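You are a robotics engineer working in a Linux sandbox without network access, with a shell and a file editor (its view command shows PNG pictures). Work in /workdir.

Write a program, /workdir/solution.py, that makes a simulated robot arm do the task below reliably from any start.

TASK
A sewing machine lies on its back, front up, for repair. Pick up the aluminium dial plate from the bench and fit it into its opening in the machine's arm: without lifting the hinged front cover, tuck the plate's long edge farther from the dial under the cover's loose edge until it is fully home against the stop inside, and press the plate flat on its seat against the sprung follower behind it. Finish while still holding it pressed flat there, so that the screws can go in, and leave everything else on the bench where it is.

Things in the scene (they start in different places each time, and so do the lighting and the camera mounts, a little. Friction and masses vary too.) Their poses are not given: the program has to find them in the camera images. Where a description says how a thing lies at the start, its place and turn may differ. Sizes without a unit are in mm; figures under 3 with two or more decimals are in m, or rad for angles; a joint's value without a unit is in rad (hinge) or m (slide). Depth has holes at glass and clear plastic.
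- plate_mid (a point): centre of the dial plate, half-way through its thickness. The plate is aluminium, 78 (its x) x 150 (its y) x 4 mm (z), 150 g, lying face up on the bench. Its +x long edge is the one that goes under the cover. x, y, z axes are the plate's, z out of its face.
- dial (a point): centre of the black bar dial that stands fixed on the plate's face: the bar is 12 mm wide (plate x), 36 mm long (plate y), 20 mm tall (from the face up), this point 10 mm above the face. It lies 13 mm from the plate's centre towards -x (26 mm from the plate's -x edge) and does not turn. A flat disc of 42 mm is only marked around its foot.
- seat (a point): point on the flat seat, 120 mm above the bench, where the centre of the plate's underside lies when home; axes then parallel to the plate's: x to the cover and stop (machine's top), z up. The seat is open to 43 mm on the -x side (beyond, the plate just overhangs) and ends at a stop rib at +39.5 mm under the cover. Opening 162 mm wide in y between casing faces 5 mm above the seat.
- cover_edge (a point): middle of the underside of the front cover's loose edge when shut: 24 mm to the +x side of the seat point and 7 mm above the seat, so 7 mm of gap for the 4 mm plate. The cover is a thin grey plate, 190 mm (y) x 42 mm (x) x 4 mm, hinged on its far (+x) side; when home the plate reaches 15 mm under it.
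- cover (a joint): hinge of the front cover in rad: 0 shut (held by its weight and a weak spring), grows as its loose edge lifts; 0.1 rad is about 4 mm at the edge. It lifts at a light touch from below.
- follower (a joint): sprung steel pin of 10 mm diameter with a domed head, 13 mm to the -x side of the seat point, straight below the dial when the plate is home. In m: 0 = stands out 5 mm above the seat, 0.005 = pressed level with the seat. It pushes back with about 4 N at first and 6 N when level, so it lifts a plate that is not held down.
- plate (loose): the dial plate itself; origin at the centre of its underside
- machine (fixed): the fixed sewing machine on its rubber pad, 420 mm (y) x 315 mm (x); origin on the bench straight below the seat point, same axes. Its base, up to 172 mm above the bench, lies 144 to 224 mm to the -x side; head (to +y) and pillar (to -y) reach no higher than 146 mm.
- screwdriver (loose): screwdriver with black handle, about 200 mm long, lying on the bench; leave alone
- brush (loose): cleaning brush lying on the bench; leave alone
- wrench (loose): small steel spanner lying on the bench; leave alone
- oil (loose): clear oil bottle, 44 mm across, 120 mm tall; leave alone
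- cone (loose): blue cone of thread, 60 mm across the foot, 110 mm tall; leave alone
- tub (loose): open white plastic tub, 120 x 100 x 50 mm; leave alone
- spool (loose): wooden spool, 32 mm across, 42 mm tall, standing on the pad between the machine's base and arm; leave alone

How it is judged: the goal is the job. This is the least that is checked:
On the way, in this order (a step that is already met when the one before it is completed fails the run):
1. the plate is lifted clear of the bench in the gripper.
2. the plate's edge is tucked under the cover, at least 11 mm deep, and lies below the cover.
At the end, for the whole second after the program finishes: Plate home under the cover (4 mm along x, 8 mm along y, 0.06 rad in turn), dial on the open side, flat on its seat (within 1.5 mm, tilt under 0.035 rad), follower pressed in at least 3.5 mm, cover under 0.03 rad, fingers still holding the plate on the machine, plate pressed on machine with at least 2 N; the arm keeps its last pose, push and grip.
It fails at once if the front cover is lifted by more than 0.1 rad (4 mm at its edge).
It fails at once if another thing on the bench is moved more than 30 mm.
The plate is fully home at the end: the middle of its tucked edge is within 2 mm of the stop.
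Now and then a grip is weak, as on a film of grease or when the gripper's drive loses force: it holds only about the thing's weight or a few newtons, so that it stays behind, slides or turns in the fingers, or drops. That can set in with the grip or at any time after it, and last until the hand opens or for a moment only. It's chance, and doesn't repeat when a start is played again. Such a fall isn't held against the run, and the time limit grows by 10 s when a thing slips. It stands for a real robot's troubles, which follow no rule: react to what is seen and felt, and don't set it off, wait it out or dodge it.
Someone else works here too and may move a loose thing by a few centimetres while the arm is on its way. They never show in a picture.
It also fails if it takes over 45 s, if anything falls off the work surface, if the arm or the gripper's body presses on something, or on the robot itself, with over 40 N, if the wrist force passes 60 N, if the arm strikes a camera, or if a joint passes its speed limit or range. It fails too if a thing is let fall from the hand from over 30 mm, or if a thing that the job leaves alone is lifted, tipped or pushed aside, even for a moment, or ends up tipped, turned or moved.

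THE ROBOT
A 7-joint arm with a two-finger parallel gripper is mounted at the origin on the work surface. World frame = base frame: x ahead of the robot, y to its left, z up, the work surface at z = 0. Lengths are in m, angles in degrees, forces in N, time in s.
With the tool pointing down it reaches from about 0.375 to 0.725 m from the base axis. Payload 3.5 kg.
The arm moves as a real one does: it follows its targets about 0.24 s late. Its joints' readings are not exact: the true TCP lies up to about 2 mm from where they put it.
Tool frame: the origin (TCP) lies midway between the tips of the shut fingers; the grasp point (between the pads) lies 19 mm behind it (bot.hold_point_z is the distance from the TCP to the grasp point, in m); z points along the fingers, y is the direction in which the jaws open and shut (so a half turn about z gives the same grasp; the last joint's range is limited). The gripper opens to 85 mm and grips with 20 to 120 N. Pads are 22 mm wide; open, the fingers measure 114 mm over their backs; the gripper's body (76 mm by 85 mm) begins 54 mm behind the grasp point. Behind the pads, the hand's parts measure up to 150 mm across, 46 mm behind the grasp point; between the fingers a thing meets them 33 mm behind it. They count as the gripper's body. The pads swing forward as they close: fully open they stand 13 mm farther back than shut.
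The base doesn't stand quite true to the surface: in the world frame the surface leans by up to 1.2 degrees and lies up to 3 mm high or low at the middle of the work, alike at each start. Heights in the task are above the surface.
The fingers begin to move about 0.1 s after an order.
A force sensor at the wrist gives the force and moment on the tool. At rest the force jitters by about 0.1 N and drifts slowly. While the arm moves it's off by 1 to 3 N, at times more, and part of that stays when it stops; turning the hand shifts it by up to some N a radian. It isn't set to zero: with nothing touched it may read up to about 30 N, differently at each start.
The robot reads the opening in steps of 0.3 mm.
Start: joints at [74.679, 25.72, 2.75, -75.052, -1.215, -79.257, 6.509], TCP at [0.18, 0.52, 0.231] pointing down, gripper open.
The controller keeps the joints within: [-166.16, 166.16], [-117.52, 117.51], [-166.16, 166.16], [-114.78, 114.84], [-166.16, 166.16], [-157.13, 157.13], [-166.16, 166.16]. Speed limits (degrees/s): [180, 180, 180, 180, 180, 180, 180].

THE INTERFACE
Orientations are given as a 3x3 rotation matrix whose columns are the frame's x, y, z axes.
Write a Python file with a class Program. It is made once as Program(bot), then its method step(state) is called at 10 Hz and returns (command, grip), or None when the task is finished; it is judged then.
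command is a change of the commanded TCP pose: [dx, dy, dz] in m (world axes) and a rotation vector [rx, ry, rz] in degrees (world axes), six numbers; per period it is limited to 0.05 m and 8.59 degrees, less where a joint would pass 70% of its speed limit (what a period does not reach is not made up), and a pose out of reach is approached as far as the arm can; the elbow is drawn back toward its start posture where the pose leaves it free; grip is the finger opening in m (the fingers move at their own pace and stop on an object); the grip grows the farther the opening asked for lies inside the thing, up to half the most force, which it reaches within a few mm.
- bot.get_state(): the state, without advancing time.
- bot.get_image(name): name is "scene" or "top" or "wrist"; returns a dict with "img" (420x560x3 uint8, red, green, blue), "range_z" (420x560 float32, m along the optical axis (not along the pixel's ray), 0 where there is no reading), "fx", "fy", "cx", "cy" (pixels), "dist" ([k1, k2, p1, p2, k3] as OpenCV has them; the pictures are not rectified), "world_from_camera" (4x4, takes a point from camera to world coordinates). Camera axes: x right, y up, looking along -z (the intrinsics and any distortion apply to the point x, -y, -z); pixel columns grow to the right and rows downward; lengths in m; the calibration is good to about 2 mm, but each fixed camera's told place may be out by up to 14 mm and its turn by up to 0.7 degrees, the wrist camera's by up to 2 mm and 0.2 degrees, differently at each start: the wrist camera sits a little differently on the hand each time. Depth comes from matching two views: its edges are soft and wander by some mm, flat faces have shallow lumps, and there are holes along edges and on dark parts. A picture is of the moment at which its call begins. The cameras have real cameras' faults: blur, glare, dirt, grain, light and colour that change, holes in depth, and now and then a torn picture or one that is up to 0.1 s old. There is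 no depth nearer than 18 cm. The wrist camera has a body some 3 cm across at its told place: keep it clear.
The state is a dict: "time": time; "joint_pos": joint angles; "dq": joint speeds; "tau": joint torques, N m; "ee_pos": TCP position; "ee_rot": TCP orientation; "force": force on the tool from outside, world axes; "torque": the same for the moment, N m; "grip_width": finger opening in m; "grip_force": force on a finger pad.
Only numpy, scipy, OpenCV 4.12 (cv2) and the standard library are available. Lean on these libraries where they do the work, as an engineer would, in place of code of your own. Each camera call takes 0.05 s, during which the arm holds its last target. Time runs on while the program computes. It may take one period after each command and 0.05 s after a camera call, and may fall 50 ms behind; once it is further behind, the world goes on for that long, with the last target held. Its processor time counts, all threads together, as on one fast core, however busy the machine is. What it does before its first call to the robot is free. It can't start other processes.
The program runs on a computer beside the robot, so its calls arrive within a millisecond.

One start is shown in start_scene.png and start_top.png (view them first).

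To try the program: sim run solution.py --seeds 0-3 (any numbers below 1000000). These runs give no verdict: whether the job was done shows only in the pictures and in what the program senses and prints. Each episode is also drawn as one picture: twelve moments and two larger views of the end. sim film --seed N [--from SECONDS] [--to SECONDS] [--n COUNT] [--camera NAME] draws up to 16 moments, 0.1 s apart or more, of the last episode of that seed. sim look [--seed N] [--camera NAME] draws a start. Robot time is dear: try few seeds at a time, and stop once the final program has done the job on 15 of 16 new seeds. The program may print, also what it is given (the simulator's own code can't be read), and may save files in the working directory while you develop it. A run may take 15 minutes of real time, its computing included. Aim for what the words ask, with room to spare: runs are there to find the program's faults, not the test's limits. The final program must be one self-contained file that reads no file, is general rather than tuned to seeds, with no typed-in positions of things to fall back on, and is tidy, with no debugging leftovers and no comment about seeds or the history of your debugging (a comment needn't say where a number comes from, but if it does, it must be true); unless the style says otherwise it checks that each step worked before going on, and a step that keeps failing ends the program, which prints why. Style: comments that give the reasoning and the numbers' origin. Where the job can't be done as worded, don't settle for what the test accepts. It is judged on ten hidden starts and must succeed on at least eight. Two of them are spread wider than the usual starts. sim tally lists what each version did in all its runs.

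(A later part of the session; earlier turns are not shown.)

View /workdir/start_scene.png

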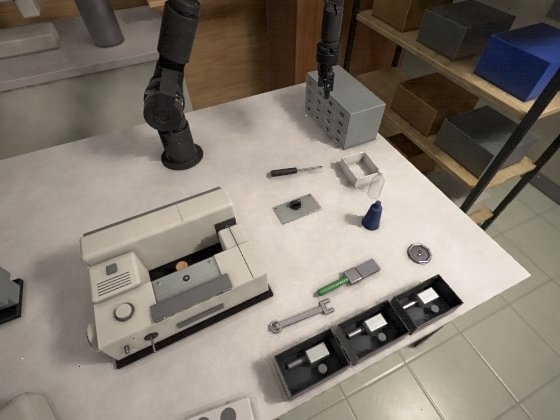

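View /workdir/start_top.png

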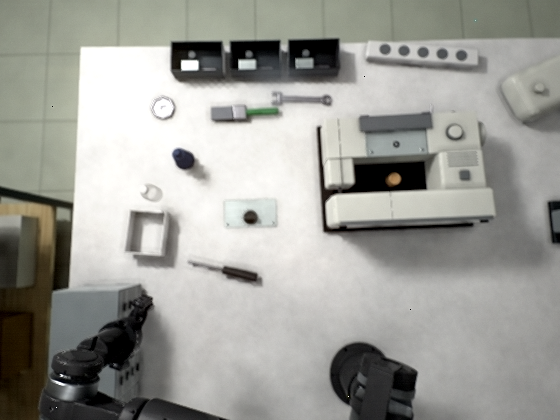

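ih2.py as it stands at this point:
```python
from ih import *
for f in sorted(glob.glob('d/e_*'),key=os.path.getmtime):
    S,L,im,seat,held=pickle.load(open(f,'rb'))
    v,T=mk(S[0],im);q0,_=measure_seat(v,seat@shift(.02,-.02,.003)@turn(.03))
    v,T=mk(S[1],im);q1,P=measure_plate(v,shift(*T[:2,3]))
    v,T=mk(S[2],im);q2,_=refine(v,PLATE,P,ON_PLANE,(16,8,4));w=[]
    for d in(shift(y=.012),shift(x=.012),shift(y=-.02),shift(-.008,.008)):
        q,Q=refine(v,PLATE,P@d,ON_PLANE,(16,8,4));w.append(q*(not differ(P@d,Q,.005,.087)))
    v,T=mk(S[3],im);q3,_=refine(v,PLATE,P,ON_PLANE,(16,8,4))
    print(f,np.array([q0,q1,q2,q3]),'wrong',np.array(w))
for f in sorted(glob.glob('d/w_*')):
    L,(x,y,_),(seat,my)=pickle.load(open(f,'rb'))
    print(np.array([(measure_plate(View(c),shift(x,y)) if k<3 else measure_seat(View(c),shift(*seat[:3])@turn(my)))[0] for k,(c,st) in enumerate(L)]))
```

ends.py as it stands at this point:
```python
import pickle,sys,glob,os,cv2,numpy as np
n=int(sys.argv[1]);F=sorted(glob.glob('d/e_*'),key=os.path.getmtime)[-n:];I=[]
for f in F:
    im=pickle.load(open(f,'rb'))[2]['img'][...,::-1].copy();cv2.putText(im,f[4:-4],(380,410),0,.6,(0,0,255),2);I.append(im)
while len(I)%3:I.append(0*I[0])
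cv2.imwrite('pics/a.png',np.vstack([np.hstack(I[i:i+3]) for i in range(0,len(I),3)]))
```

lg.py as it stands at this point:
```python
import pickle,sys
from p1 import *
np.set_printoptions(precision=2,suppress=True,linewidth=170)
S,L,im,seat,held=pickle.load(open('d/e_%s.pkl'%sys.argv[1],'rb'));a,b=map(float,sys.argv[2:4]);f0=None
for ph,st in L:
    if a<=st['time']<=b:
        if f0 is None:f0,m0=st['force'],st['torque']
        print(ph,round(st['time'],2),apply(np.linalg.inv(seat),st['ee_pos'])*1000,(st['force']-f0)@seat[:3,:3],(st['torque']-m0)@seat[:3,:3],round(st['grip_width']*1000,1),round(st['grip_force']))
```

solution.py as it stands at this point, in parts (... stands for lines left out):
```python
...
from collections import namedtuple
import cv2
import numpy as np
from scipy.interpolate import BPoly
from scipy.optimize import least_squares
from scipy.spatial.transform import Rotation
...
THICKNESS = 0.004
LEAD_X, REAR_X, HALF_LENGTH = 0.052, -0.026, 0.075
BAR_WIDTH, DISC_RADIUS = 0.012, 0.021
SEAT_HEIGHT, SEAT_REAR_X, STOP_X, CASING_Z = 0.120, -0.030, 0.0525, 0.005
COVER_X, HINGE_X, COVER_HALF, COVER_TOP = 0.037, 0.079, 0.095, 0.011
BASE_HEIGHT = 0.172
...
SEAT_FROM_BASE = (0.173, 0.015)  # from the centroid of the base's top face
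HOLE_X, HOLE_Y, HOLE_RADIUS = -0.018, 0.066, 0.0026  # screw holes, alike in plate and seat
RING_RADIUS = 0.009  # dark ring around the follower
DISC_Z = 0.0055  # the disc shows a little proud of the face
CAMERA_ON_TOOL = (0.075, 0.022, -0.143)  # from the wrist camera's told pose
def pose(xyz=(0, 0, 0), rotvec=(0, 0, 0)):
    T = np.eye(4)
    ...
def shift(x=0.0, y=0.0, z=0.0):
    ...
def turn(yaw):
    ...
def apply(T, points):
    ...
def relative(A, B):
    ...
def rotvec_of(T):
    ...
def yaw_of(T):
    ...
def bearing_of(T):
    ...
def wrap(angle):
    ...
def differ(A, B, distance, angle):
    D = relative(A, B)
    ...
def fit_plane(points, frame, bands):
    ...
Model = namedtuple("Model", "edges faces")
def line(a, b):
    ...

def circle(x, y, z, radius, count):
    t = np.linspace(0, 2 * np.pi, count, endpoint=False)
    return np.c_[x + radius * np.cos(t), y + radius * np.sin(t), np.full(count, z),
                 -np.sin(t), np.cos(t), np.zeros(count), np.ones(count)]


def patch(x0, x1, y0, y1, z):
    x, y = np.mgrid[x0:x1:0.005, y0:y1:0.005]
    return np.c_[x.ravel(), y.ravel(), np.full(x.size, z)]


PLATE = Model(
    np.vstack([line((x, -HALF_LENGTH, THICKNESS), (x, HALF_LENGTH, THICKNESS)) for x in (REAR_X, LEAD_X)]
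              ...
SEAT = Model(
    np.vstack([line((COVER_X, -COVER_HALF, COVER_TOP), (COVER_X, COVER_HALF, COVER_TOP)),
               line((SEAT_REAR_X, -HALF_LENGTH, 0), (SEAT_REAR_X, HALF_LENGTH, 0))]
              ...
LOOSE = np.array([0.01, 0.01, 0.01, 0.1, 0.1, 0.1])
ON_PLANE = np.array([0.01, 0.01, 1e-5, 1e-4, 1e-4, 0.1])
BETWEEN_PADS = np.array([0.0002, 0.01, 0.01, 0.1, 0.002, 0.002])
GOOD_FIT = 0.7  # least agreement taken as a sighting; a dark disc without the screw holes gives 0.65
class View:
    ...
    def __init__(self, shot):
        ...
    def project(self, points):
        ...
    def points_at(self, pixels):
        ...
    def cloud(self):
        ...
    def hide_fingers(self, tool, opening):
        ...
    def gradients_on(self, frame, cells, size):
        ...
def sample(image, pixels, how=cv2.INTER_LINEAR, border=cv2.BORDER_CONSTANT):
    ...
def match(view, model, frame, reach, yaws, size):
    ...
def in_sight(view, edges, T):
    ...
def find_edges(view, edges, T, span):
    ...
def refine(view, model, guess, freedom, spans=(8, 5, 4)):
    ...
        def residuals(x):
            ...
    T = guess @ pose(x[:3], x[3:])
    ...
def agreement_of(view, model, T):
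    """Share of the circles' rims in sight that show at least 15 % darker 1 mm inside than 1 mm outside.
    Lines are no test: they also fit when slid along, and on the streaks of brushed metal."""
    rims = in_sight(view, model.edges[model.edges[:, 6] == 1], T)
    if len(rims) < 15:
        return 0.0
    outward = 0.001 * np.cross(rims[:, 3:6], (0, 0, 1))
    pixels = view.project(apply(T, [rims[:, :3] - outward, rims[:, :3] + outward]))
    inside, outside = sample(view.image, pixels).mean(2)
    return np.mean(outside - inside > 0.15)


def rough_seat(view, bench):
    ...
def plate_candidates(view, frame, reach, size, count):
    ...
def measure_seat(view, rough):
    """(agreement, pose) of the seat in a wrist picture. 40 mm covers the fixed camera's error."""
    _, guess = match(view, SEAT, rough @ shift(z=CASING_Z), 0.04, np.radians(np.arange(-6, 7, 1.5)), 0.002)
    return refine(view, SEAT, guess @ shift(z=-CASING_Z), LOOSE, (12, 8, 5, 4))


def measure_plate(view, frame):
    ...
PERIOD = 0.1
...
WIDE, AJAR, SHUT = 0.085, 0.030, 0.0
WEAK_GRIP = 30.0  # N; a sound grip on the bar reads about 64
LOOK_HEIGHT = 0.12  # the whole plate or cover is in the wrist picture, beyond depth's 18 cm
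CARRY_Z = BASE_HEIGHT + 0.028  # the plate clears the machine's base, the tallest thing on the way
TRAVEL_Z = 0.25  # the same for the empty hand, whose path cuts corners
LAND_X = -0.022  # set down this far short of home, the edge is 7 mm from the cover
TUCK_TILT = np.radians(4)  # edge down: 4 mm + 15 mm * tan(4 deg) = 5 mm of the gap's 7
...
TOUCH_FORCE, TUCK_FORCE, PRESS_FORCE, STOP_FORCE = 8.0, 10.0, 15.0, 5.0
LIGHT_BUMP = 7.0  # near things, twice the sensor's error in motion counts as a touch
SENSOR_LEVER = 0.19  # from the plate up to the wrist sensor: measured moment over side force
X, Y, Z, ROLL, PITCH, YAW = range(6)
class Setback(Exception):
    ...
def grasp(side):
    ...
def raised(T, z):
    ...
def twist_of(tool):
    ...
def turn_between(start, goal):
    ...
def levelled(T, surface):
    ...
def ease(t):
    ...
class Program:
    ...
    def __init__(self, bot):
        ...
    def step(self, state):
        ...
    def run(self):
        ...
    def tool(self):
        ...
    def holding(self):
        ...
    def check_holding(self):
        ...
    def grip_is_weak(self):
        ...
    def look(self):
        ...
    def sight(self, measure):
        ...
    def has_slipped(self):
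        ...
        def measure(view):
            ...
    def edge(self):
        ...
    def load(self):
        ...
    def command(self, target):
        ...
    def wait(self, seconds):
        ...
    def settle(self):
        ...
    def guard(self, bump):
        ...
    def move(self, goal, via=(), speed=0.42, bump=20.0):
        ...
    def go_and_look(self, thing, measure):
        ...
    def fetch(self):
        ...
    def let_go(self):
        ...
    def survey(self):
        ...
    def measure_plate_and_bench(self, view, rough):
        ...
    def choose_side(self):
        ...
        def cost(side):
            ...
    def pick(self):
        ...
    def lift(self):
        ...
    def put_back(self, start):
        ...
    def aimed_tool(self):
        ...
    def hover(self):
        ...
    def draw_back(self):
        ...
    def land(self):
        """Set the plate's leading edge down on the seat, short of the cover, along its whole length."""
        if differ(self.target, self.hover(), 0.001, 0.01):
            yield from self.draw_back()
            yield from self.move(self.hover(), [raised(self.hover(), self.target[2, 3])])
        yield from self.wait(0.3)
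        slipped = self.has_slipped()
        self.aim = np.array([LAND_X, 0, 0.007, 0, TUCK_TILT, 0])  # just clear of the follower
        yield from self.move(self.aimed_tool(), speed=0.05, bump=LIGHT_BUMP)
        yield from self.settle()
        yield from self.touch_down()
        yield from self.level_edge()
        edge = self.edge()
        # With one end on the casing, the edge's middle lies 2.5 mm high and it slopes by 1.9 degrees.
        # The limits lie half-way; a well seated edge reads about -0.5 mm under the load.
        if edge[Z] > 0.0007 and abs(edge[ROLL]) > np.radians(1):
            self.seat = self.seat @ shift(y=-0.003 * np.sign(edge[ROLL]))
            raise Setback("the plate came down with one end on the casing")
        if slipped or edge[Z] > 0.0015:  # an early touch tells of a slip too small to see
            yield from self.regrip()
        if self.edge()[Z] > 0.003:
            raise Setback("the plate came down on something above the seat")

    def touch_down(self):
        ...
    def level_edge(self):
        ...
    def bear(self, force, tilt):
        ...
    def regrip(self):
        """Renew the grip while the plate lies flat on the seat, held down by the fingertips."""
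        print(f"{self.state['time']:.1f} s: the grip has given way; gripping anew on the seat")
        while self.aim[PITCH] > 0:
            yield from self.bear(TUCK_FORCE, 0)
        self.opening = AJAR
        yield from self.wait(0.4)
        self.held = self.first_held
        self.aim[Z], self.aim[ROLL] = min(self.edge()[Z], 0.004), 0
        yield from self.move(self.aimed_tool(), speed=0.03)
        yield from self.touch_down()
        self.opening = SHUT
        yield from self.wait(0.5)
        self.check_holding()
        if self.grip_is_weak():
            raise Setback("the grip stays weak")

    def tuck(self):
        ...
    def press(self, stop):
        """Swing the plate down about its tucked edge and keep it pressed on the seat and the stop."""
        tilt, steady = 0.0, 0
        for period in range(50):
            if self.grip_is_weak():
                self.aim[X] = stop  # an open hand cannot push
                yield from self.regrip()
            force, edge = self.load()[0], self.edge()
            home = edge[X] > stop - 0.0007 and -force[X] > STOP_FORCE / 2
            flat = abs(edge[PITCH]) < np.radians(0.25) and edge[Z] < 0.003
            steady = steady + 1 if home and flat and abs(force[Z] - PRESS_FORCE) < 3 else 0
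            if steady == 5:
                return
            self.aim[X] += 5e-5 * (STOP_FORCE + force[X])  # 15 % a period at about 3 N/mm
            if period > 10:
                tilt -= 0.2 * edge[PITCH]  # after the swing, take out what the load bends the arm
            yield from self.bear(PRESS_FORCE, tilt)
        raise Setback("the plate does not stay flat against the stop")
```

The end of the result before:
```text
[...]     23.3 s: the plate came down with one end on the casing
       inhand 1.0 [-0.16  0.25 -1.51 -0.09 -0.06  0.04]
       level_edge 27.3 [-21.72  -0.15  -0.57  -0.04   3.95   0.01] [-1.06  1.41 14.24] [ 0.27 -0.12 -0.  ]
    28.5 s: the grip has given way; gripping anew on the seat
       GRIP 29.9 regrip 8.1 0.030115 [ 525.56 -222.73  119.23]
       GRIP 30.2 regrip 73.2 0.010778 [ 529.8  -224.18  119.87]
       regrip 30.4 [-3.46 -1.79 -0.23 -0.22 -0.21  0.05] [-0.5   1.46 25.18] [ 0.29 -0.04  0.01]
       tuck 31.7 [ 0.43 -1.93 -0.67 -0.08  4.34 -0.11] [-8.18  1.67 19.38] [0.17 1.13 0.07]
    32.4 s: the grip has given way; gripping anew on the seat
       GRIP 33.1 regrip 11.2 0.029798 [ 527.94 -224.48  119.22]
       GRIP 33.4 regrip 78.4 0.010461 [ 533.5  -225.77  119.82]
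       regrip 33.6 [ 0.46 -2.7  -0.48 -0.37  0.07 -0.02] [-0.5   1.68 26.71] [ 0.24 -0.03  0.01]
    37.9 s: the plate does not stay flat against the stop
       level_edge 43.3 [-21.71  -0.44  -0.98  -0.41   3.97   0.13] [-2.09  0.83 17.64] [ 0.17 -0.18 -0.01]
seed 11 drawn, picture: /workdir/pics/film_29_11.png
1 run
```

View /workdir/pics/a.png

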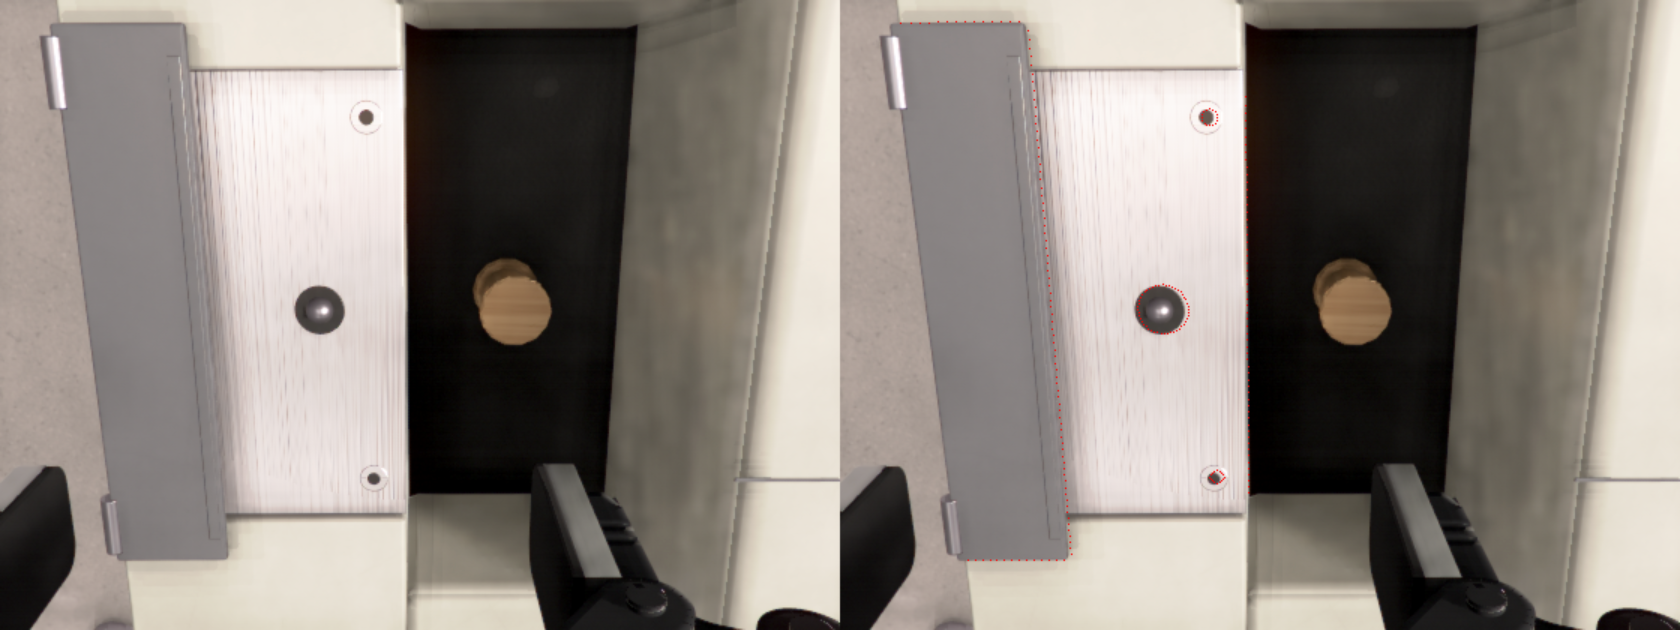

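```bash
cd /workdir; cat > plog.py <<'E'
_b=Program.bear
def bear(s,f,t):
    if f==PRESS_FORCE and t!=TUCK_TILT:
        k=np.array([1000]*3+[57.3]*3);print(round(s.state['time'],1),(s.aim*k)[[0,2,4]],(s.edge()*k)[[0,2,4]],*s.load());s.np=getattr(s,'np',0)+1
    yield from _b(s,f,t)
Program.bear=bear
_s=Base.step
Base.step=lambda s,st: None if getattr(s,'np',0)>48 else _s(s,st)
E
cat fC.py plog.py > fG.py; sim run fG.py --seeds 10
```

```text
seed 10: ran (39.03 s, 2.18 s of it while the program computed)
  peaks (forces smoothed over 0.04 s; joint_speed as a share of its limit): {'wrist_N': 28.32, 'joint_speed': 0.3}
  printed:
       pick 13.0 -1 [-0.32 -0.23 -1.05  0.06  0.06  0.4 ] [ 0.93  0.09 15.1 ]
       INJECT 17.375
       INJECT 17.525
       GRIP 17.6 land 0.0 0.01585 [ 533.08 -198.22  148.96]
       INJECT 17.625
    18.2 s: the plate is not in the fingers
       GRIP 18.2 fetch 0.0 0.0 [ 532.36 -199.49  142.09]
       pick 26.4 -1 [-0.19 -0.06 -1.36  0.16  0.36  0.04] [-1.04 -0.67 16.9 ]
       level_edge 30.4 [-21.95  -0.14  -1.22  -0.04   3.99   0.01] [-1.27  0.85 14.37] [ 0.16 -0.13  0.  ]
       tuck 32.8 [-0.72 -0.7  -1.23 -0.04  4.5  -0.15] [-9.28  1.02 16.16] [0.19 1.34 0.01]
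    32.8 [ 4.19 -0.91  4.  ] [-0.72 -1.23  4.5 ] [-9.28  1.02 16.16] [0.19 1.34 0.01]
    32.9 [ 3.85 -0.89  3.48] [-0.71 -1.29  4.57] [-11.78   1.54  17.81] [ 0.28  1.78 -0.01]
    33.0 [ 3.43 -0.85  2.97] [-0.7  -1.3   4.57] [-13.36   1.98  18.81] [ 0.39  2.1  -0.02]
    33.1 [ 2.85 -0.79  2.45] [-0.7  -1.59  4.36] [-16.62   3.16  25.09] [ 0.58  2.49 -0.04]
    33.2 [ 2.3  -0.64  1.94] [-0.67 -1.59  3.9 ] [-16.02   3.01  24.22] [ 0.61  2.31 -0.03]
    33.3 [ 1.83 -0.5   1.42] [-0.62 -1.53  3.36] [-14.26   3.03  23.29] [ 0.55  2.01 -0.03]
    33.4 [ 1.46 -0.38  0.91] [-0.56 -1.46  2.79] [-12.52   2.46  22.12] [ 0.41  1.65 -0.03]
    33.5 [ 1.23 -0.27  0.39] [-0.52 -1.37  2.21] [-9.6   2.23 20.6 ] [ 0.37  1.27 -0.02]
    33.6 [ 1.11 -0.18  0.  ] [-0.47 -1.3   1.62] [-7.37  1.86 18.97] [ 0.37  0.93 -0.03]
    33.7 [ 1.09 -0.13  0.  ] [-0.43 -1.23  1.09] [-5.45  1.73 17.63] [ 0.31  0.62 -0.02]
    33.8 [ 1.12 -0.09  0.  ] [-0.4  -1.16  0.72] [-4.31  1.1  16.55] [ 0.26  0.41 -0.04]
    33.9 [ 1.21 -0.06  0.  ] [-0.37 -1.06  0.54] [-3.22  1.13 16.64] [ 0.25  0.37 -0.03]
    34.0 [ 1.31 -0.04 -0.11] [-0.36 -0.99  0.45] [-2.94  1.06 17.08] [ 0.25  0.4  -0.03]
    34.1 [ 1.42 -0.01 -0.2 ] [-0.34 -0.92  0.39] [-2.9   1.06 17.42] [ 0.26  0.47 -0.03]
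    34.2 [ 1.51  0.03 -0.28] [-0.32 -0.86  0.32] [-3.16  1.12 17.94] [ 0.26  0.56 -0.03]
    34.3 [ 1.6   0.07 -0.34] [-0.31 -0.81  0.25] [-3.2   1.12 18.5 ] [ 0.27  0.67 -0.02]
    34.4 [ 1.68  0.13 -0.39] [-0.29 -0.74  0.18] [-3.36  1.06 18.82] [ 0.29  0.79 -0.03]
    34.5 [ 1.76  0.18 -0.43] [-0.27 -0.69  0.13] [-3.48  1.05 19.12] [ 0.3   0.89 -0.02]
    34.6 [ 1.83  0.24 -0.45] [-0.28 -0.66  0.09] [-3.64  0.96 19.12] [ 0.3   0.97 -0.03]
    34.7 [ 1.89  0.31 -0.47] [-0.26 -0.63  0.06] [-3.81  1.05 19.11] [ 0.31  1.03 -0.03]
    34.8 [ 1.94  0.37 -0.48] [-0.26 -0.62  0.04] [-3.86  1.15 19.25] [ 0.3   1.09 -0.02]
    34.9 [ 1.99  0.43 -0.49] [-0.25 -0.59  0.03] [-4.08  1.24 19.01] [ 0.31  1.13 -0.03]
    35.0 [ 2.03  0.49 -0.49] [-0.24 -0.58  0.02] [-4.13  1.16 19.  ] [ 0.31  1.15 -0.02]
    35.1 [ 2.07  0.55 -0.5 ] [-0.25 -0.59  0.02] [-4.2   1.2  18.82] [ 0.3   1.16 -0.03]
    35.2 [ 2.12  0.61 -0.5 ] [-0.24 -0.59  0.02] [-4.14  1.1  18.75] [ 0.3   1.15 -0.04]
    35.3 [ 2.16  0.67 -0.51] [-0.25 -0.6   0.02] [-4.18  1.12 18.72] [ 0.3   1.13 -0.03]
    35.4 [ 2.2   0.72 -0.51] [-0.25 -0.59  0.02] [-4.13  1.21 18.6 ] [ 0.29  1.13 -0.02]
    35.5 [ 2.25  0.78 -0.51] [-0.25 -0.59  0.02] [-4.05  1.16 18.56] [ 0.3   1.12 -0.04]
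    35.6 [ 2.29  0.83 -0.52] [-0.25 -0.59  0.02] [-4.12  1.06 18.45] [ 0.28  1.11 -0.02]
    35.7 [ 2.35  0.88 -0.52] [-0.26 -0.59  0.02] [-3.85  1.04 18.63] [ 0.29  1.11 -0.02]
    35.8 [ 2.41  0.94 -0.53] [-0.25 -0.58  0.02] [-3.87  1.05 18.52] [ 0.29  1.11 -0.02]
    35.9 [ 2.45  0.99 -0.53] [-0.25 -0.58  0.02] [-4.08  1.05 18.51] [ 0.27  1.11 -0.02]
    36.0 [ 2.51  1.04 -0.53] [-0.26 -0.58  0.02] [-3.89  1.   18.54] [ 0.28  1.1  -0.03]
    36.1 [ 2.56  1.09 -0.54] [-0.25 -0.59  0.02] [-4.    1.09 18.42] [ 0.27  1.11 -0.03]
    36.2 [ 2.61  1.15 -0.54] [-0.26 -0.59  0.02] [-3.86  0.96 18.63] [ 0.27  1.12 -0.02]
    36.3 [ 2.66  1.2  -0.55] [-0.25 -0.58  0.02] [-4.02  1.03 18.48] [ 0.28  1.11 -0.02]
    36.4 [ 2.72  1.25 -0.55] [-0.25 -0.58  0.02] [-3.86  1.   18.54] [ 0.28  1.11 -0.02]
    36.5 [ 2.77  1.3  -0.55] [-0.25 -0.58  0.02] [-4.02  1.04 18.57] [ 0.28  1.11 -0.03]
    36.6 [ 2.82  1.36 -0.56] [-0.26 -0.59  0.02] [-4.03  1.02 18.58] [ 0.27  1.1  -0.02]
    36.7 [ 2.88  1.41 -0.56] [-0.25 -0.59  0.02] [-3.84  0.96 18.66] [ 0.27  1.1  -0.04]
    36.8 [ 2.93  1.47 -0.57] [-0.26 -0.59  0.02] [-3.98  1.03 18.67] [ 0.27  1.1  -0.03]
    36.9 [ 2.97  1.52 -0.57] [-0.25 -0.59  0.02] [-4.1   1.03 18.71] [ 0.27  1.1  -0.02]
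    37.0 [ 3.02  1.58 -0.57] [-0.24 -0.59  0.02] [-4.05  1.02 18.58] [ 0.28  1.11 -0.03]
    37.1 [ 3.08  1.63 -0.58] [-0.26 -0.59  0.02] [-3.84  0.93 18.53] [ 0.27  1.1  -0.03]
    37.2 [ 3.13  1.68 -0.58] [-0.26 -0.59  0.02] [-4.03  0.86 18.7 ] [ 0.27  1.11 -0.01]
    37.3 [ 3.17  1.74 -0.58] [-0.25 -0.59  0.02] [-4.05  0.9  18.72] [ 0.28  1.11 -0.02]
    37.4 [ 3.19  1.8  -0.59] [-0.24 -0.58  0.02] [-4.58  1.08 18.37] [ 0.29  1.18 -0.03]
    37.5 [ 3.2   1.85 -0.59] [-0.25 -0.59  0.02] [-4.94  1.07 18.13] [ 0.3   1.25 -0.03]
    37.6 [ 3.19  1.89 -0.6 ] [-0.24 -0.59  0.02] [-5.12  1.15 17.73] [ 0.3   1.26 -0.02]
       q [1.   0.93 1.   1.   1.   1.   1.   0.95 0.96 1.   1.  ] maxj [ 75.  39.  29. 104.  14.  86. 117.] 44_3768
seed 10 drawn, picture: /workdir/pics/film_30_10.png
1 run
```

```bash
cd /workdir; python3 - <<'E'
s=open('p1.py').read()
def r(a,b):
    global s
    assert s.count(a)==1,a
    s=s.replace(a,b)
r('''    return refine(view, SEAT, guess @ shift(z=-CASING_Z), LOOSE, (12, 8, 5, 4))
''','''    _, guess = refine(view, SEAT, guess @ shift(z=-CASING_Z), LOOSE, (12, 8, 5))
    # The side faces of cover and seat double the lines and can pull the fit by 1 mm; the circles have none.
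    return refine(view, Model(circles_of(SEAT), SEAT.faces), guess, LOOSE, (4, 3))
''')
r('model.edges[model.edges[:, 6] == 1]','circles_of(model)')
r('def patch(','''def circles_of(model):
    return model.edges[model.edges[:, 6] == 1]


def patch(''')
open('p1.py','w').write(s)
s=open('p2.py').read()
r('''            steady = steady + 1 if home and flat and abs(force[Z] - PRESS_FORCE) < 3 else 0
''','''            pressed = 12 < force[Z] < 25  # twice the follower's push at least; joint friction forbids a narrow band
            steady = steady + 1 if home and flat and pressed else 0
''')
r('abs(edge[PITCH]) < np.radians(0.25)','abs(edge[PITCH]) < np.radians(0.35)')
r('-force[X] > STOP_FORCE / 2','-force[X] > 2')
r('''        yield from self.touch_down()
        self.opening = SHUT
''','''        yield from self.touch_down()
        self.aim[Z] += 0.001  # room for the pads' swing forward
        yield self.command(self.aimed_tool())
        self.opening = SHUT
''')
open('p2.py','w').write(s)
E
cat p1.py p2.py > solution.py; cat solution.py dbg.py > t.py; python3 ih2.py | cut -c1-60; sim run t.py --seeds 100-107 | grep -v -e inhand -e drawn; python3 ends.py 8
```

View /workdir/pics/a.png

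```text
d/e_62_2336.pkl [1.   0.92 0.91 1.  ] wrong [0.11 0.12 0.   
d/e_-5_2256.pkl [1.   0.93 0.96 1.  ] wrong [0.2  0.06 0.04 
d/e_-154_2795.pkl [1.   0.93 0.96 1.  ] wrong [0.07 0.1  0.0
d/e_29_3715.pkl [1.   0.93 0.98 1.  ] wrong [0.08 0.08 0.03 
d/e_36_2325.pkl [1.   0.95 0.98 1.  ] wrong [0.16 0.15 0.   
d/e_-68_3886.pkl [1.   0.91 0.98 1.  ] wrong [0.08 0.08 0.04
d/e_-2_3536.pkl [1.   0.93 0.94 1.  ] wrong [0.17 0.06 0.09 
d/e_-102_3087.pkl [1.   0.96 0.98 1.  ] wrong [0.06 0.18 0.0
d/e_54_2399.pkl [1.   0.93 0.98 1.  ] wrong [0.29 0.09 0.07 
d/e_-68_1656.pkl [1.   0.95 0.96 1.  ] wrong [0.11 0.22 0.01
d/e_-68_3522.pkl [1.   0.95 0.96 1.  ] wrong [0.08 0.2  0.03
d/e_44_3768.pkl [1.   0.93 1.   1.  ] wrong [0.06 0.09 0.18 
[0.97 0.93 0.97 1.   1.  ]
[0.95 0.93 0.95 1.   1.  ]
[0.95 0.95 0.95 1.   1.  ]
seed 100: ran (39.48 s, 1.07 s of it while the program computed)
  peaks (forces smoothed over 0.04 s; joint_speed as a share of its limit): {'wrist_N': 27.34, 'joint_speed': 0.35}
  printed:
    13.7 s: the grip is weak or off the dial's middle
    19.8 s: the grip is weak or off the dial's middle
       pick 25.9 -1 [-0.87  0.33 -1.99  0.09 -0.04  0.02] [-0.86  1.17 18.26]
       level_edge 34.3 [-22.76  -0.09   0.04  -0.03   3.99   0.02] [-1.09  0.65 10.93] [ 0.08 -0.05 -0.01]
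       tuck 36.6 [-0.5  -0.31  0.09 -0.04  4.25  0.02] [-9.5   1.13 13.47] [ 0.2   1.63 -0.02]
       press 38.1 [-0.14 -0.41  0.09 -0.06  0.03  0.01] [-3.43  0.26 14.56] [-0.02  0.25 -0.01]
    Done: the plate is home and held flat.
       q [1.   0.96 0.94 1.   0.93 0.94 1.   0.95 0.96 1.   1.   1.   1.  ] maxj [75. 53. 26. 93. 13. 91. 90.] 158_3812
seed 101: ran (29.23 s, 0.73 s of it while the program computed)
  peaks (forces smoothed over 0.04 s; joint_speed as a share of its limit): {'wrist_N': 26.09, 'joint_speed': 0.42}
  printed:
       pick 14.0 -1 [-1.48 -0.07 -0.85  0.02 -0.07  0.53] [-0.04  0.24 -1.15]
       level_edge 24.2 [-22.58  -0.01  -0.27  -0.03   3.93   0.02] [-1.04  0.3   8.91] [0.11 0.   0.01]
       tuck 26.4 [-0.54 -0.19 -0.24 -0.03  4.16  0.11] [-9.24  1.46 13.01] [0.31 1.54 0.04]
       press 27.9 [-0.31 -0.32 -0.32 -0.08 -0.01  0.15] [-3.13  1.15 13.93] [0.25 0.29 0.05]
    Done: the plate is home and held flat.
       q [1.   0.95 0.94 1.   1.   1.   1.  ] maxj [75. 48. 27. 89. 17. 90. 84.] 140_2788
seed 102: ran (24.15 s, 0.75 s of it while the program computed)
  peaks (forces smoothed over 0.04 s; joint_speed as a share of its limit): {'wrist_N': 28.31, 'joint_speed': 0.61}; upsets: ['plate was moved 26 mm at 6.5 s']
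  printed:
       pick 11.5 1 [ 0.86 -0.25 -2.51 -0.02 -0.04 -0.01] [-0.63  1.32 23.45]
       level_edge 18.5 [-21.85   0.13  -0.48  -0.03   3.95   0.01] [-1.47  1.17 15.02] [ 0.2  -0.14 -0.  ]
       tuck 21.0 [-0.42  0.04 -0.47 -0.03  4.5  -0.16] [-8.5   0.97 15.63] [ 0.16  1.24 -0.  ]
       press 22.8 [ 0.08 -0.17 -0.12 -0.03  0.08 -0.18] [-4.26  2.13 17.26] [ 0.26  0.62 -0.01]
    Done: the plate is home and held flat.
       q [1.   0.95 0.95 1.   1.   0.97 1.  ] maxj [ 75.  34.  15. 107.   6.  82.  91.] 136_2280
seed 103: ran (29.97 s, 0.77 s of it while the program computed)
  peaks (forces smoothed over 0.04 s; joint_speed as a share of its limit): {'wrist_N': 25.01, 'joint_speed': 0.42}; upsets: ['plate was moved 18 mm at 3.0 s']
  printed:
       pick 13.5 -1 [-1.99  0.5  -1.13  0.07 -0.14  0.14] [ 0.24  0.05 -1.09]
       GRIP 19.3 land 24.4 0.011412 [ 611.97 -120.09  152.79]
       level_edge 22.4 [-22.7   -0.12  -1.6   -0.04   3.96   0.01] [-1.89  0.53  8.1 ] [ 0.04  0.05 -0.01]
    22.4 s: the grip has given way; gripping anew on the seat
       GRIP 23.2 regrip 16.0 0.011729 [ 609.47 -121.57  121.28]
       GRIP 24.4 regrip 6.0 0.030115 [ 608.78 -122.16  119.62]
       GRIP 24.7 regrip 62.1 0.010461 [ 611.62 -119.55  120.65]
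       regrip 24.9 [-19.62   1.75  -0.09  -0.09  -0.45   0.26] [-0.97  0.23  6.92] [-0.05  0.01 -0.01]
       tuck 27.1 [-0.23 -0.41 -0.52 -0.04  4.13  0.03] [-7.52  2.23 11.74] [0.26 1.2  0.01]
       press 28.6 [ 0.07 -0.6  -0.6  -0.08  0.01  0.07] [-4.04  1.04 15.26] [0.13 0.41 0.01]
    Done: the plate is home and held flat.
       q [1.   0.95 0.96 1.   1.   0.97 1.  ] maxj [ 75.  46.  21. 104.  11.  91.  79.] 31_2861
seed 104: ran (24.72 s, 0.72 s of it while the program computed)
  peaks (forces smoothed over 0.04 s; joint_speed as a share of its limit): {'wrist_N': 27.98, 'joint_speed': 0.32}
  printed:
       pick 12.2 1 [ 0.15 -0.54 -0.11  0.04  0.02 -0.35] [-0.78  0.71 14.19]
       level_edge 19.4 [-22.21  -0.17  -0.97  -0.06   4.02   0.02] [-1.97  0.84 16.27] [ 0.21 -0.1  -0.02]
       tuck 21.7 [-0.84 -0.47 -0.75 -0.09  4.42 -0.05] [-8.32  0.21 14.98] [ 0.15  1.28 -0.27]
       press 23.4 [-0.51 -0.45 -0.61 -0.05  0.1  -0.06] [-4.07  1.48 16.96] [ 0.35  0.46 -0.32]
    Done: the plate is home and held flat.
       q [1.   0.95 0.96 1.   1.   1.   1.  ] maxj [75. 44.  9. 96.  3. 87. 78.] 26_2336
seed 105: ran (27.5 s, 0.7 s of it while the program computed)
  peaks (forces smoothed over 0.04 s; joint_speed as a share of its limit): {'wrist_N': 27.16, 'joint_speed': 0.58}; upsets: ['plate was moved 29 mm at 6.3 s']
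  printed:
       pick 11.6 1 [ 2.65 -0.03  0.82 -0.04  0.08 -0.46] [-0.33 -0.95 19.37]
       GRIP 14.1 lift 47.4 0.011095 [457.   299.73 201.48]
       GRIP 14.3 lift 64.4 0.010144 [506.07 275.26 200.75]
       level_edge 19.9 [-22.34   0.52  -5.3    2.46   3.96   0.05] [-1.86  0.99 18.45] [ 0.19 -0.16 -0.01]
    19.9 s: the grip has given way; gripping anew on the seat
       GRIP 21.9 regrip 6.3 0.030115 [571.65   6.47 121.06]
       GRIP 22.2 regrip 63.8 0.010778 [574.3    5.82 122.05]
       regrip 22.4 [-18.17  -0.04   1.11  -0.2   -0.65   0.19] [ 2.34  0.2  17.13] [ 0.03 -0.33 -0.05]
       GRIP 22.6 tuck 49.0 0.011095 [574.21   5.79 122.02]
       GRIP 24.4 tuck 50.1 0.011095 [592.14   7.47 124.69]
       tuck 24.6 [-0.23  1.61 -0.94  0.02  4.19 -0.  ] [-8.98  0.83 12.97] [ 0.16  1.51 -0.35]
       GRIP 25.2 press 48.8 0.011095 [592.49   7.62 122.56]
       press 26.1 [ 0.24  1.36  0.11  0.01 -0.02  0.  ] [-3.12  1.72 18.11] [ 0.32  0.92 -0.36]
    Done: the plate is home and held flat.
       q [1.   0.92 0.96 0.86 1.   1.   1.  ] maxj [75. 38.  9. 97.  5. 86. 84.] 56_2615
seed 106: ran (24.36 s, 0.76 s of it while the program computed)
  peaks (forces smoothed over 0.04 s; joint_speed as a share of its limit): {'wrist_N': 26.8, 'joint_speed': 0.34}
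  printed:
       pick 12.4 1 [ 1.38 -0.16 -0.07  0.07 -0.2  -0.15] [-0.77 -0.09 17.15]
       level_edge 19.2 [-22.21  -0.07  -0.42  -0.04   4.     0.03] [-1.3   0.3  12.09] [ 0.17 -0.07  0.  ]
       tuck 21.5 [-0.01 -0.28 -0.31 -0.04  4.25 -0.19] [-9.15  1.83 13.35] [ 0.38  1.53 -0.07]
       press 23.0 [ 0.21 -0.39 -0.19 -0.07  0.04 -0.15] [-3.89  0.59 15.66] [ 0.19  0.31 -0.08]
    Done: the plate is home and held flat.
       q [1.   0.93 0.96 1.   1.   1.   1.  ] maxj [ 75.  50.  13.  91.   7.  94. 100.] 13_2300
seed 107: ran (24.04 s, 0.74 s of it while the program computed)
  peaks (forces smoothed over 0.04 s; joint_speed as a share of its limit): {'wrist_N': 27.13, 'joint_speed': 0.37}
  printed:
       pick 11.7 1 [ 1.32  0.39 -1.34  0.17 -0.09 -0.13] [-1.02  0.39 19.53]
       level_edge 18.5 [-21.98  -0.06  -0.8   -0.03   4.     0.05] [-1.17  1.14 14.1 ] [ 0.18 -0.11 -0.  ]
       tuck 20.9 [-0.58 -0.6  -0.74 -0.02  4.46 -0.22] [-8.01  1.38 16.13] [ 0.22  1.22 -0.14]
       press 22.7 [-0.21 -0.74 -0.41 -0.03  0.06 -0.17] [-4.23  0.87 16.91] [ 0.09  0.53 -0.15]
    Done: the plate is home and held flat.
       q [1.   0.95 0.98 1.   1.   1.   1.  ] maxj [ 75.  39.  14.  93.   5.  82. 102.] -10_2269
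8 run
```

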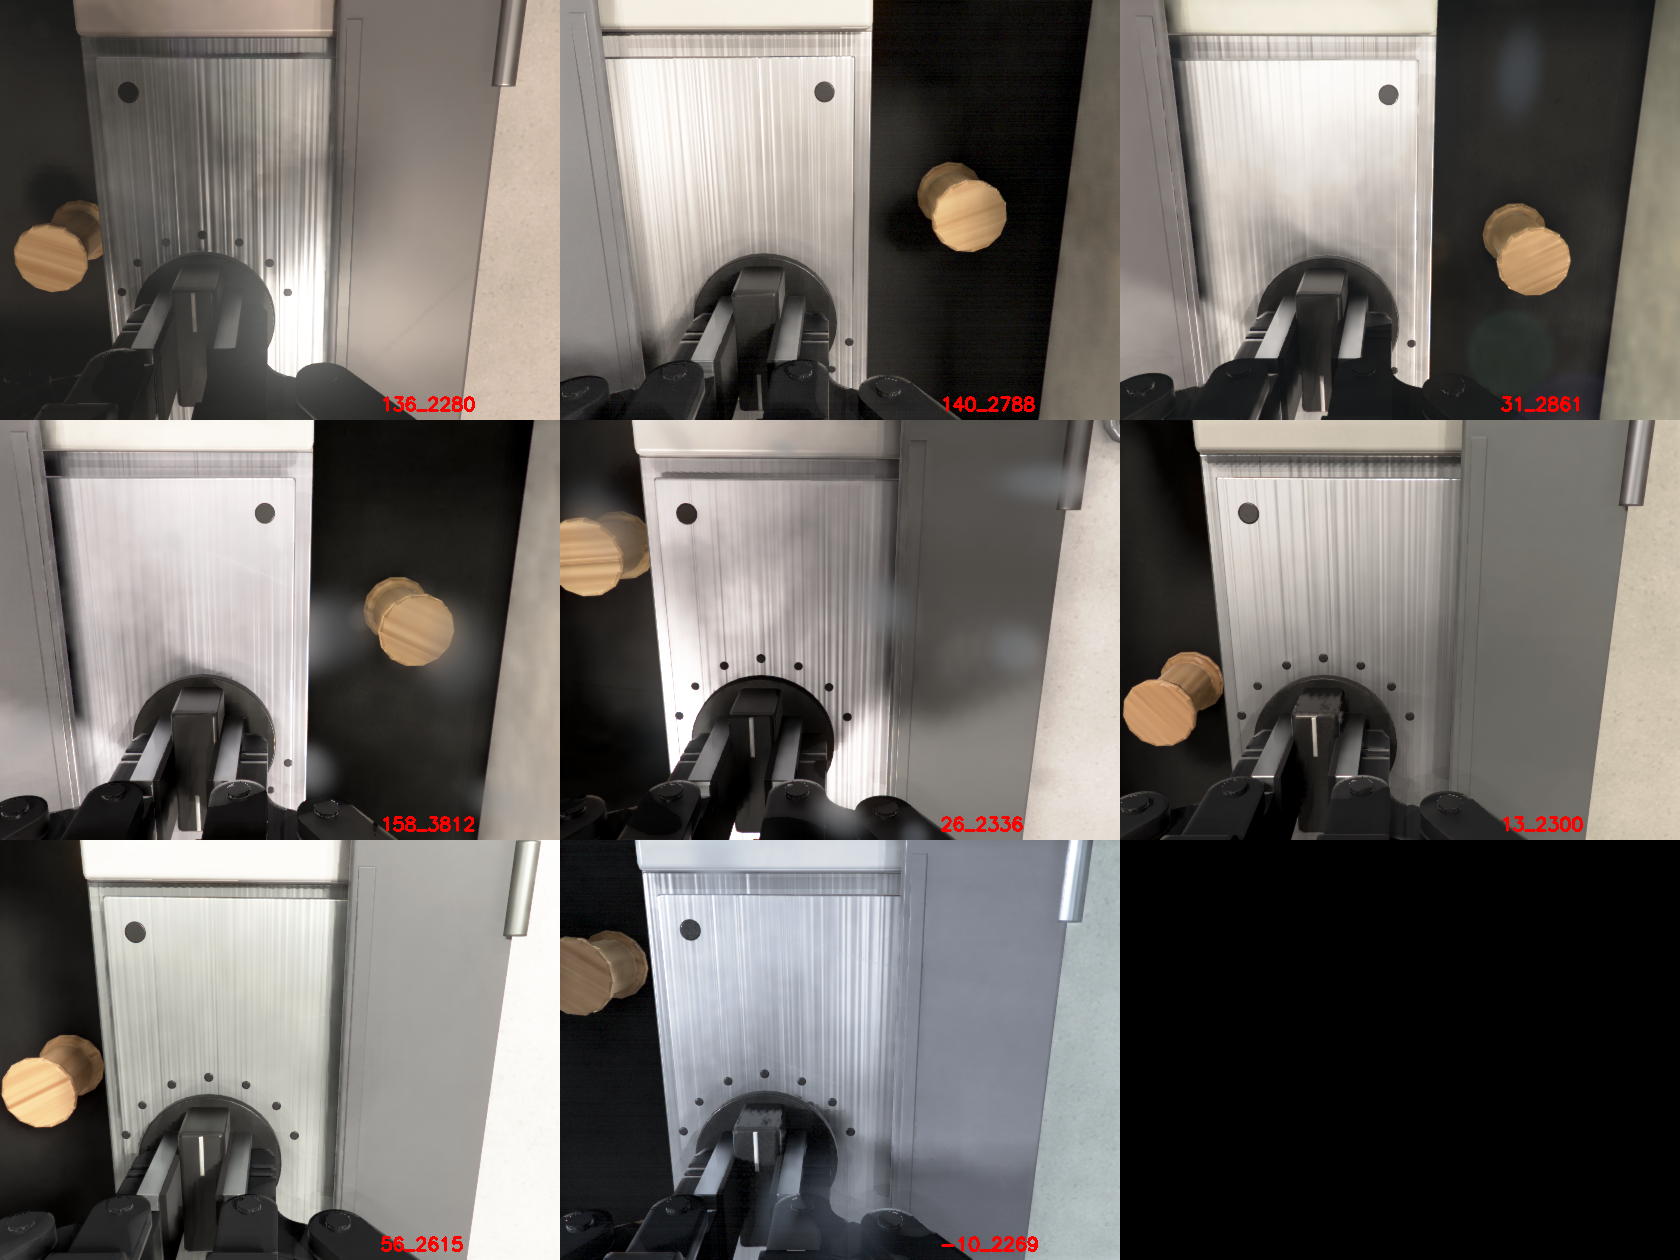

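```bash
cd /workdir; python3 lg.py 158_3812 12.6 14.3; echo; python3 lg.py 158_3812 18.9 20.2; echo; python3 lg.py 56_2615 16.8 26.2 | awk 'NR%2==1'; echo; python3 lg.py 31_2861 19 25 | awk 'NR%2==1'
```

```text
pick 12.68 [-175.44  574.31 -117.43] [0. 0. 0.] [0. 0. 0.] 30.1 0
pick 12.78 [-175.51  574.24 -118.25] [ 0.04 -0.67 -0.23] [-0.01 -0.01  0.01] 30.1 0
pick 12.88 [-175.53  574.22 -118.4 ] [-0.74  0.18  7.36] [0.06 0.13 0.  ] 30.1 4
pick 12.98 [-175.53  574.21 -118.44] [-1.05  0.24 11.86] [0.1  0.18 0.  ] 30.1 6
pick 13.08 [-175.53  574.21 -118.42] [-0.58 -0.01  9.13] [0.07 0.08 0.01] 30.1 5
pick 13.18 [-175.53  574.22 -118.39] [-0.33 -0.17  6.13] [0.02 0.02 0.01] 30.1 3
pick 13.28 [-175.52  574.23 -118.32] [0.47 0.32 2.68] [ 0.07 -0.13  0.  ] 30.1 1
pick 13.38 [-175.45  573.99 -117.69] [-0.58 -0.43  7.29] [-0.01  0.03  0.01] 16.8 4
pick 13.48 [-175.44  574.36 -117.43] [-0.2   0.05  7.51] [0.04 0.05 0.01] 10.5 65
pick 13.58 [-175.45  574.37 -117.57] [ 0.13 -0.35  2.02] [-0.01 -0.07 -0.  ] 11.7 14
fetch 13.68 [-175.51  574.35 -117.58] [0.26 0.17 3.54] [ 0.09 -0.07  0.02] 12.0 7
fetch 13.83 [-175.54  574.34 -117.57] [0.3  0.31 3.13] [ 0.08 -0.07  0.03] 12.0 6
fetch 13.93 [-175.93  574.2  -117.93] [ 0.01 -0.16  0.05] [-0.01  0.    0.02] 25.4 0
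fetch 14.03 [-175.8   573.91 -118.07] [ 0.13 -0.4   0.05] [-0.01 -0.    0.01] 30.1 0
fetch 14.13 [-175.62  574.07 -117.83] [ 0.07 -0.32  0.21] [-0. -0. -0.] 30.1 0
fetch 14.23 [-175.56  574.17 -117.64] [ 0.08 -0.44  0.07] [-0.01 -0.01 -0.01] 30.1 0

pick 18.91 [-173.51  569.31 -118.1 ] [0. 0. 0.] [0. 0. 0.] 30.1 0
pick 19.01 [-173.51  569.3  -118.35] [-0.41  0.41  5.53] [ 0.06  0.12 -0.  ] 30.1 3
pick 19.11 [-173.52  569.29 -118.39] [-0.79  0.47  8.81] [ 0.12  0.17 -0.01] 30.1 4
pick 19.21 [-173.51  569.29 -118.37] [-0.56  0.57  8.27] [ 0.14  0.15 -0.  ] 30.1 4
pick 19.31 [-173.51  569.29 -118.38] [-0.66  0.58  8.09] [ 0.14  0.16 -0.01] 30.1 4
pick 19.41 [-173.51  569.28 -118.38] [-0.51  0.72  8.19] [ 0.14  0.15 -0.01] 30.1 4
pick 19.51 [-173.18  569.44 -117.78] [-1.32  0.73 19.63] [ 0.15  0.24 -0.01] 16.8 10
pick 19.61 [-173.08  569.52 -117.57] [-0.87  0.96 20.03] [ 0.15  0.18 -0.  ] 10.5 72
pick 19.71 [-173.07  569.54 -117.63] [-0.7   0.48 12.5 ] [0.11 0.14 0.01] 11.4 29
fetch 19.81 [-173.07  569.54 -117.65] [-0.73  0.78 14.08] [ 0.15  0.19 -0.  ] 11.7 21
fetch 19.96 [-173.07  569.54 -117.64] [-0.72  0.74 13.92] [0.13 0.17 0.  ] 11.7 21
fetch 20.06 [-172.62  567.93 -117.92] [ 1.12 -1.18  1.54] [-0.16 -0.1   0.01] 25.0 1
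fetch 20.16 [-172.08  567.23 -118.03] [-0.26  0.28 -0.31] [-0.   -0.01  0.01] 30.1 0

land 16.85 [-23.92   0.35  21.48] [0. 0. 0.] [0. 0. 0.] 10.1 65
land 17.05 [-24.45   0.52  20.33] [-0.75  0.19 -0.03] [-0.    0.01  0.  ] 10.1 65
land 17.25 [-23.8    0.66  19.18] [-0.22 -0.13 -0.4 ] [-0.01  0.   -0.  ] 10.1 65
land 17.45 [-23.24   0.75  18.08] [-0.51  0.12 -0.47] [-0.01  0.02  0.01] 10.1 65
land 17.65 [-23.56   0.73  16.4 ] [-0.59  0.22 -0.66] [-0.01  0.01  0.01] 10.1 65
land 17.85 [-23.84   0.68  14.8 ] [-0.66  0.15  0.54] [ 0.03 -0.01  0.01] 10.1 65
land 18.05 [-23.69   0.56  14.03] [-1.36  0.11  6.08] [0.12 0.05 0.02] 10.1 65
level_edge 18.25 [-23.8    0.39  13.07] [-1.66 -0.48  9.31] [0.27 0.   0.03] 10.1 66
level_edge 18.45 [-23.83   0.39  12.75] [-1.38 -1.19 10.05] [ 0.14 -0.06  0.01] 10.1 66
level_edge 18.65 [-23.84   0.3   12.25] [-1.2  -0.76 10.62] [ 0.22 -0.05  0.02] 10.1 66
level_edge 18.85 [-23.85   0.21  11.72] [-1.16 -0.51 11.16] [ 0.26 -0.07  0.03] 10.1 66
level_edge 19.05 [-23.86   0.13  11.19] [-1.24 -0.22 11.4 ] [ 0.26 -0.08  0.03] 10.1 66
level_edge 19.25 [-23.9    0.06  10.72] [-1.84 -0.24 12.63] [ 0.32 -0.05  0.02] 10.1 66
level_edge 19.45 [-23.98   0.09  10.42] [-1.7  -0.67 14.75] [ 0.2 -0.1  0. ] 10.1 67
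level_edge 19.65 [-24.05   0.12  10.18] [-2.27 -0.68 16.69] [ 0.09 -0.17  0.  ] 10.1 67
regrip 19.85 [-24.11   0.14   9.98] [-2.22  1.1  17.99] [ 0.19 -0.15 -0.01] 10.1 68
regrip 20.05 [-24.14   0.18   9.86] [-2.17  0.36 19.42] [-0.01 -0.19 -0.01] 10.1 68
regrip 20.25 [-24.33   0.13   8.91] [-3.88  1.76 22.25] [0.3  0.01 0.  ] 10.1 69
regrip 20.45 [-24.35   0.13   8.51] [-3.33  2.35 24.32] [0.35 0.09 0.01] 10.1 68
regrip 20.65 [-24.25   0.12   8.5 ] [-2.71  1.9  26.91] [0.35 0.35 0.01] 10.1 68
regrip 20.85 [-26.83  -0.     5.17] [-2.8  -0.29  4.96] [-0.06  0.46  0.01] 23.5 2
regrip 21.05 [-26.42  -0.11   4.46] [-3.04 -0.06  4.03] [-0.09  0.52  0.  ] 30.1 2
regrip 21.25 [-25.8   -0.04   4.96] [-4.07 -0.19  3.74] [-0.06  0.68  0.  ] 30.1 2
regrip 21.45 [-25.13   0.07   4.86] [-4.07 -0.97  4.24] [-0.28  0.68 -0.02] 30.1 2
regrip 21.65 [-24.8    0.15   4.06] [-4.9  -0.82  6.85] [-0.17  0.79 -0.01] 30.1 3
regrip 21.85 [-23.46   0.45   2.77] [-0.82 -0.28 10.49] [-0.07  0.06 -0.  ] 30.1 5
regrip 22.05 [-23.46   0.44   2.74] [-1.43 -0.47 12.37] [-0.12  0.21 -0.01] 30.1 6
regrip 22.25 [-20.79  -0.2    3.71] [ 0.9   0.44 19.4 ] [ 0.1  -0.09 -0.05] 10.8 64
tuck 22.45 [-20.85  -0.21   3.66] [ 1.98  0.31 16.67] [ 0.03 -0.32 -0.05] 11.1 56
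tuck 22.65 [-21.55   0.11   3.7 ] [ 0.4  -0.95  9.22] [-0.29 -0.19  0.  ] 11.1 45
tuck 22.85 [-21.56   0.16   3.57] [-1.8  -0.27  6.13] [-0.17  0.    0.03] 11.1 43
tuck 23.05 [-19.86   0.54   4.55] [-1.76 -0.69  7.25] [-0.13  0.18  0.  ] 11.1 44
tuck 23.25 [-16.98   1.24   5.43] [-1.69 -0.1   7.  ] [-0.09  0.19  0.  ] 11.1 49
tuck 23.45 [-14.06   1.3    6.1 ] [-2.44 -0.44  7.57] [-0.07  0.18  0.02] 11.1 49
tuck 23.65 [-11.27   1.32   6.28] [-2.2  -0.54  7.63] [-0.06  0.17  0.02] 11.1 49
tuck 23.85 [-8.49  1.35  6.28] [-1.99 -0.08  7.4 ] [-0.07  0.18  0.02] 11.1 49
tuck 24.05 [-5.68  1.35  6.26] [-2.4  -0.07  7.37] [-0.06  0.22  0.  ] 11.1 49
tuck 24.25 [-3.59  1.33  6.23] [-1.71 -0.12  7.78] [-0.07  0.2  -0.01] 11.1 49
tuck 24.45 [-2.94  1.46  6.23] [-5.69  0.13 10.33] [ 0.04  0.88 -0.2 ] 11.1 50
press 24.65 [-2.51  1.62  6.21] [-9.34  0.94 12.5 ] [ 0.15  1.52 -0.35] 11.1 51
press 24.85 [-2.36  1.69  6.19] [-13.64   1.7   14.89] [ 0.21  2.31 -0.4 ] 11.1 52
press 25.05 [-2.52  1.64  5.06] [-17.52   2.97  21.85] [ 0.49  2.73 -0.37] 11.1 59
press 25.25 [-2.6   1.59  4.1 ] [-13.65   2.46  18.73] [ 0.43  2.03 -0.31] 11.1 49
press 25.45 [-2.63  1.54  3.29] [-9.63  2.67 18.59] [ 0.38  1.28 -0.31] 11.1 47
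press 25.65 [-2.48  1.4   3.23] [-5.26  2.19 18.16] [ 0.33  1.04 -0.37] 11.1 46
press 25.85 [-2.43  1.35  3.25] [-3.61  1.94 17.96] [ 0.31  0.9  -0.37] 11.1 46
press 26.05 [-2.42  1.37  3.26] [-3.3   1.84 17.74] [ 0.33  0.91 -0.36] 11.1 46

land 19.07 [-17.64   8.17  40.29] [0. 0. 0.] [0. 0. 0.] 10.5 63
land 19.27 [-17.54   0.7   36.78] [0.84 0.25 1.43] [ 0.04  0.01 -0.  ] 11.4 24
land 19.52 [-17.97   1.3   34.16] [ 0.39 -0.13  1.28] [0.05 0.02 0.01] 11.7 16
land 19.72 [-19.11   1.51  31.63] [0.79 0.6  1.39] [ 0.07  0.03 -0.  ] 11.7 16
land 19.92 [-18.3    0.3   23.11] [ 1.48 -0.52  1.57] [ 0.06 -0.01  0.  ] 11.7 16
land 20.12 [-18.36  -0.06  17.45] [1.31 0.11 0.93] [ 0.05 -0.02  0.01] 11.7 16
land 20.32 [-18.    -0.29  15.93] [ 0.9  -0.29  0.65] [ 0.05 -0.    0.01] 11.7 16
land 20.52 [-17.93  -0.25  14.82] [ 1.31 -0.05  1.  ] [ 0.07 -0.02  0.01] 11.7 16
land 20.72 [-19.05  -0.1   15.52] [1.15 0.24 0.88] [ 0.06 -0.02  0.01] 11.7 16
land 20.92 [-19.82  -0.38  15.37] [1.07 0.17 1.08] [ 0.07 -0.02  0.01] 11.7 16
land 21.12 [-19.96  -0.38  14.13] [0.86 0.29 1.34] [ 0.07 -0.    0.01] 11.7 16
land 21.32 [-19.96  -0.38  12.77] [ 1.29 -0.23  0.89] [ 0.06 -0.01  0.02] 11.7 16
land 21.52 [-19.95  -0.4   11.38] [1.03 0.03 0.76] [ 0.07 -0.02  0.01] 11.7 16
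land 21.72 [-19.77  -0.57  10.57] [0.4  0.07 4.74] [0.1  0.06 0.02] 11.7 16
land 21.92 [-19.79  -0.56   9.02] [0.34 0.12 5.2 ] [0.09 0.03 0.  ] 11.7 16
land 22.12 [-19.89  -0.56   7.83] [-0.07  0.37  8.74] [0.14 0.01 0.  ] 11.7 16
level_edge 22.32 [-20.24  -0.62   6.93] [-0.76  0.41 10.06] [0.12 0.01 0.  ] 12.0 16
regrip 22.52 [-20.11  -0.62   7.27] [0.11 0.26 7.97] [0.07 0.02 0.01] 12.0 10
regrip 22.72 [-19.99  -0.64   7.31] [0.07 0.67 8.41] [ 0.14 -0.03 -0.  ] 11.7 16
regrip 22.92 [-20.02  -0.82   6.62] [0.66 1.26 8.46] [ 0.24 -0.07  0.02] 11.7 16
regrip 23.12 [-20.09  -0.85   5.71] [0.65 1.21 8.01] [ 0.25 -0.09  0.02] 11.7 16
regrip 23.32 [-20.17  -0.9    4.85] [0.51 0.9  8.28] [ 0.23 -0.12  0.03] 11.7 16
regrip 23.52 [-21.44  -1.35   4.16] [ 0.96 -0.1   6.93] [ 0.   -0.04  0.  ] 30.1 2
regrip 23.72 [-21.17  -1.33   3.76] [ 0.82 -0.05  7.68] [ 0.03 -0.04 -0.  ] 30.1 3
regrip 23.92 [-21.27  -1.34   4.3 ] [ 0.28 -0.15  6.73] [-0.02  0.01 -0.01] 30.1 2
regrip 24.12 [-21.26  -1.36   4.26] [ 0.37 -0.26  6.79] [-0.03  0.04 -0.  ] 30.1 2
regrip 24.32 [-21.02  -1.36   3.68] [-1.58  0.45 11.55] [ 0.06  0.28 -0.01] 30.1 5
regrip 24.52 [-20.76  -1.36   3.7 ] [-0.99 -0.06  9.35] [-0.01  0.2  -0.02] 30.1 4
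regrip 24.72 [-17.72   0.82   4.63] [ 0.63 -0.12  9.2 ] [-0.05 -0.02  0.01] 10.5 62
regrip 24.92 [-17.66   1.04   4.64] [0.32 0.08 7.8 ] [ 0.   -0.01  0.  ] 10.5 62
```

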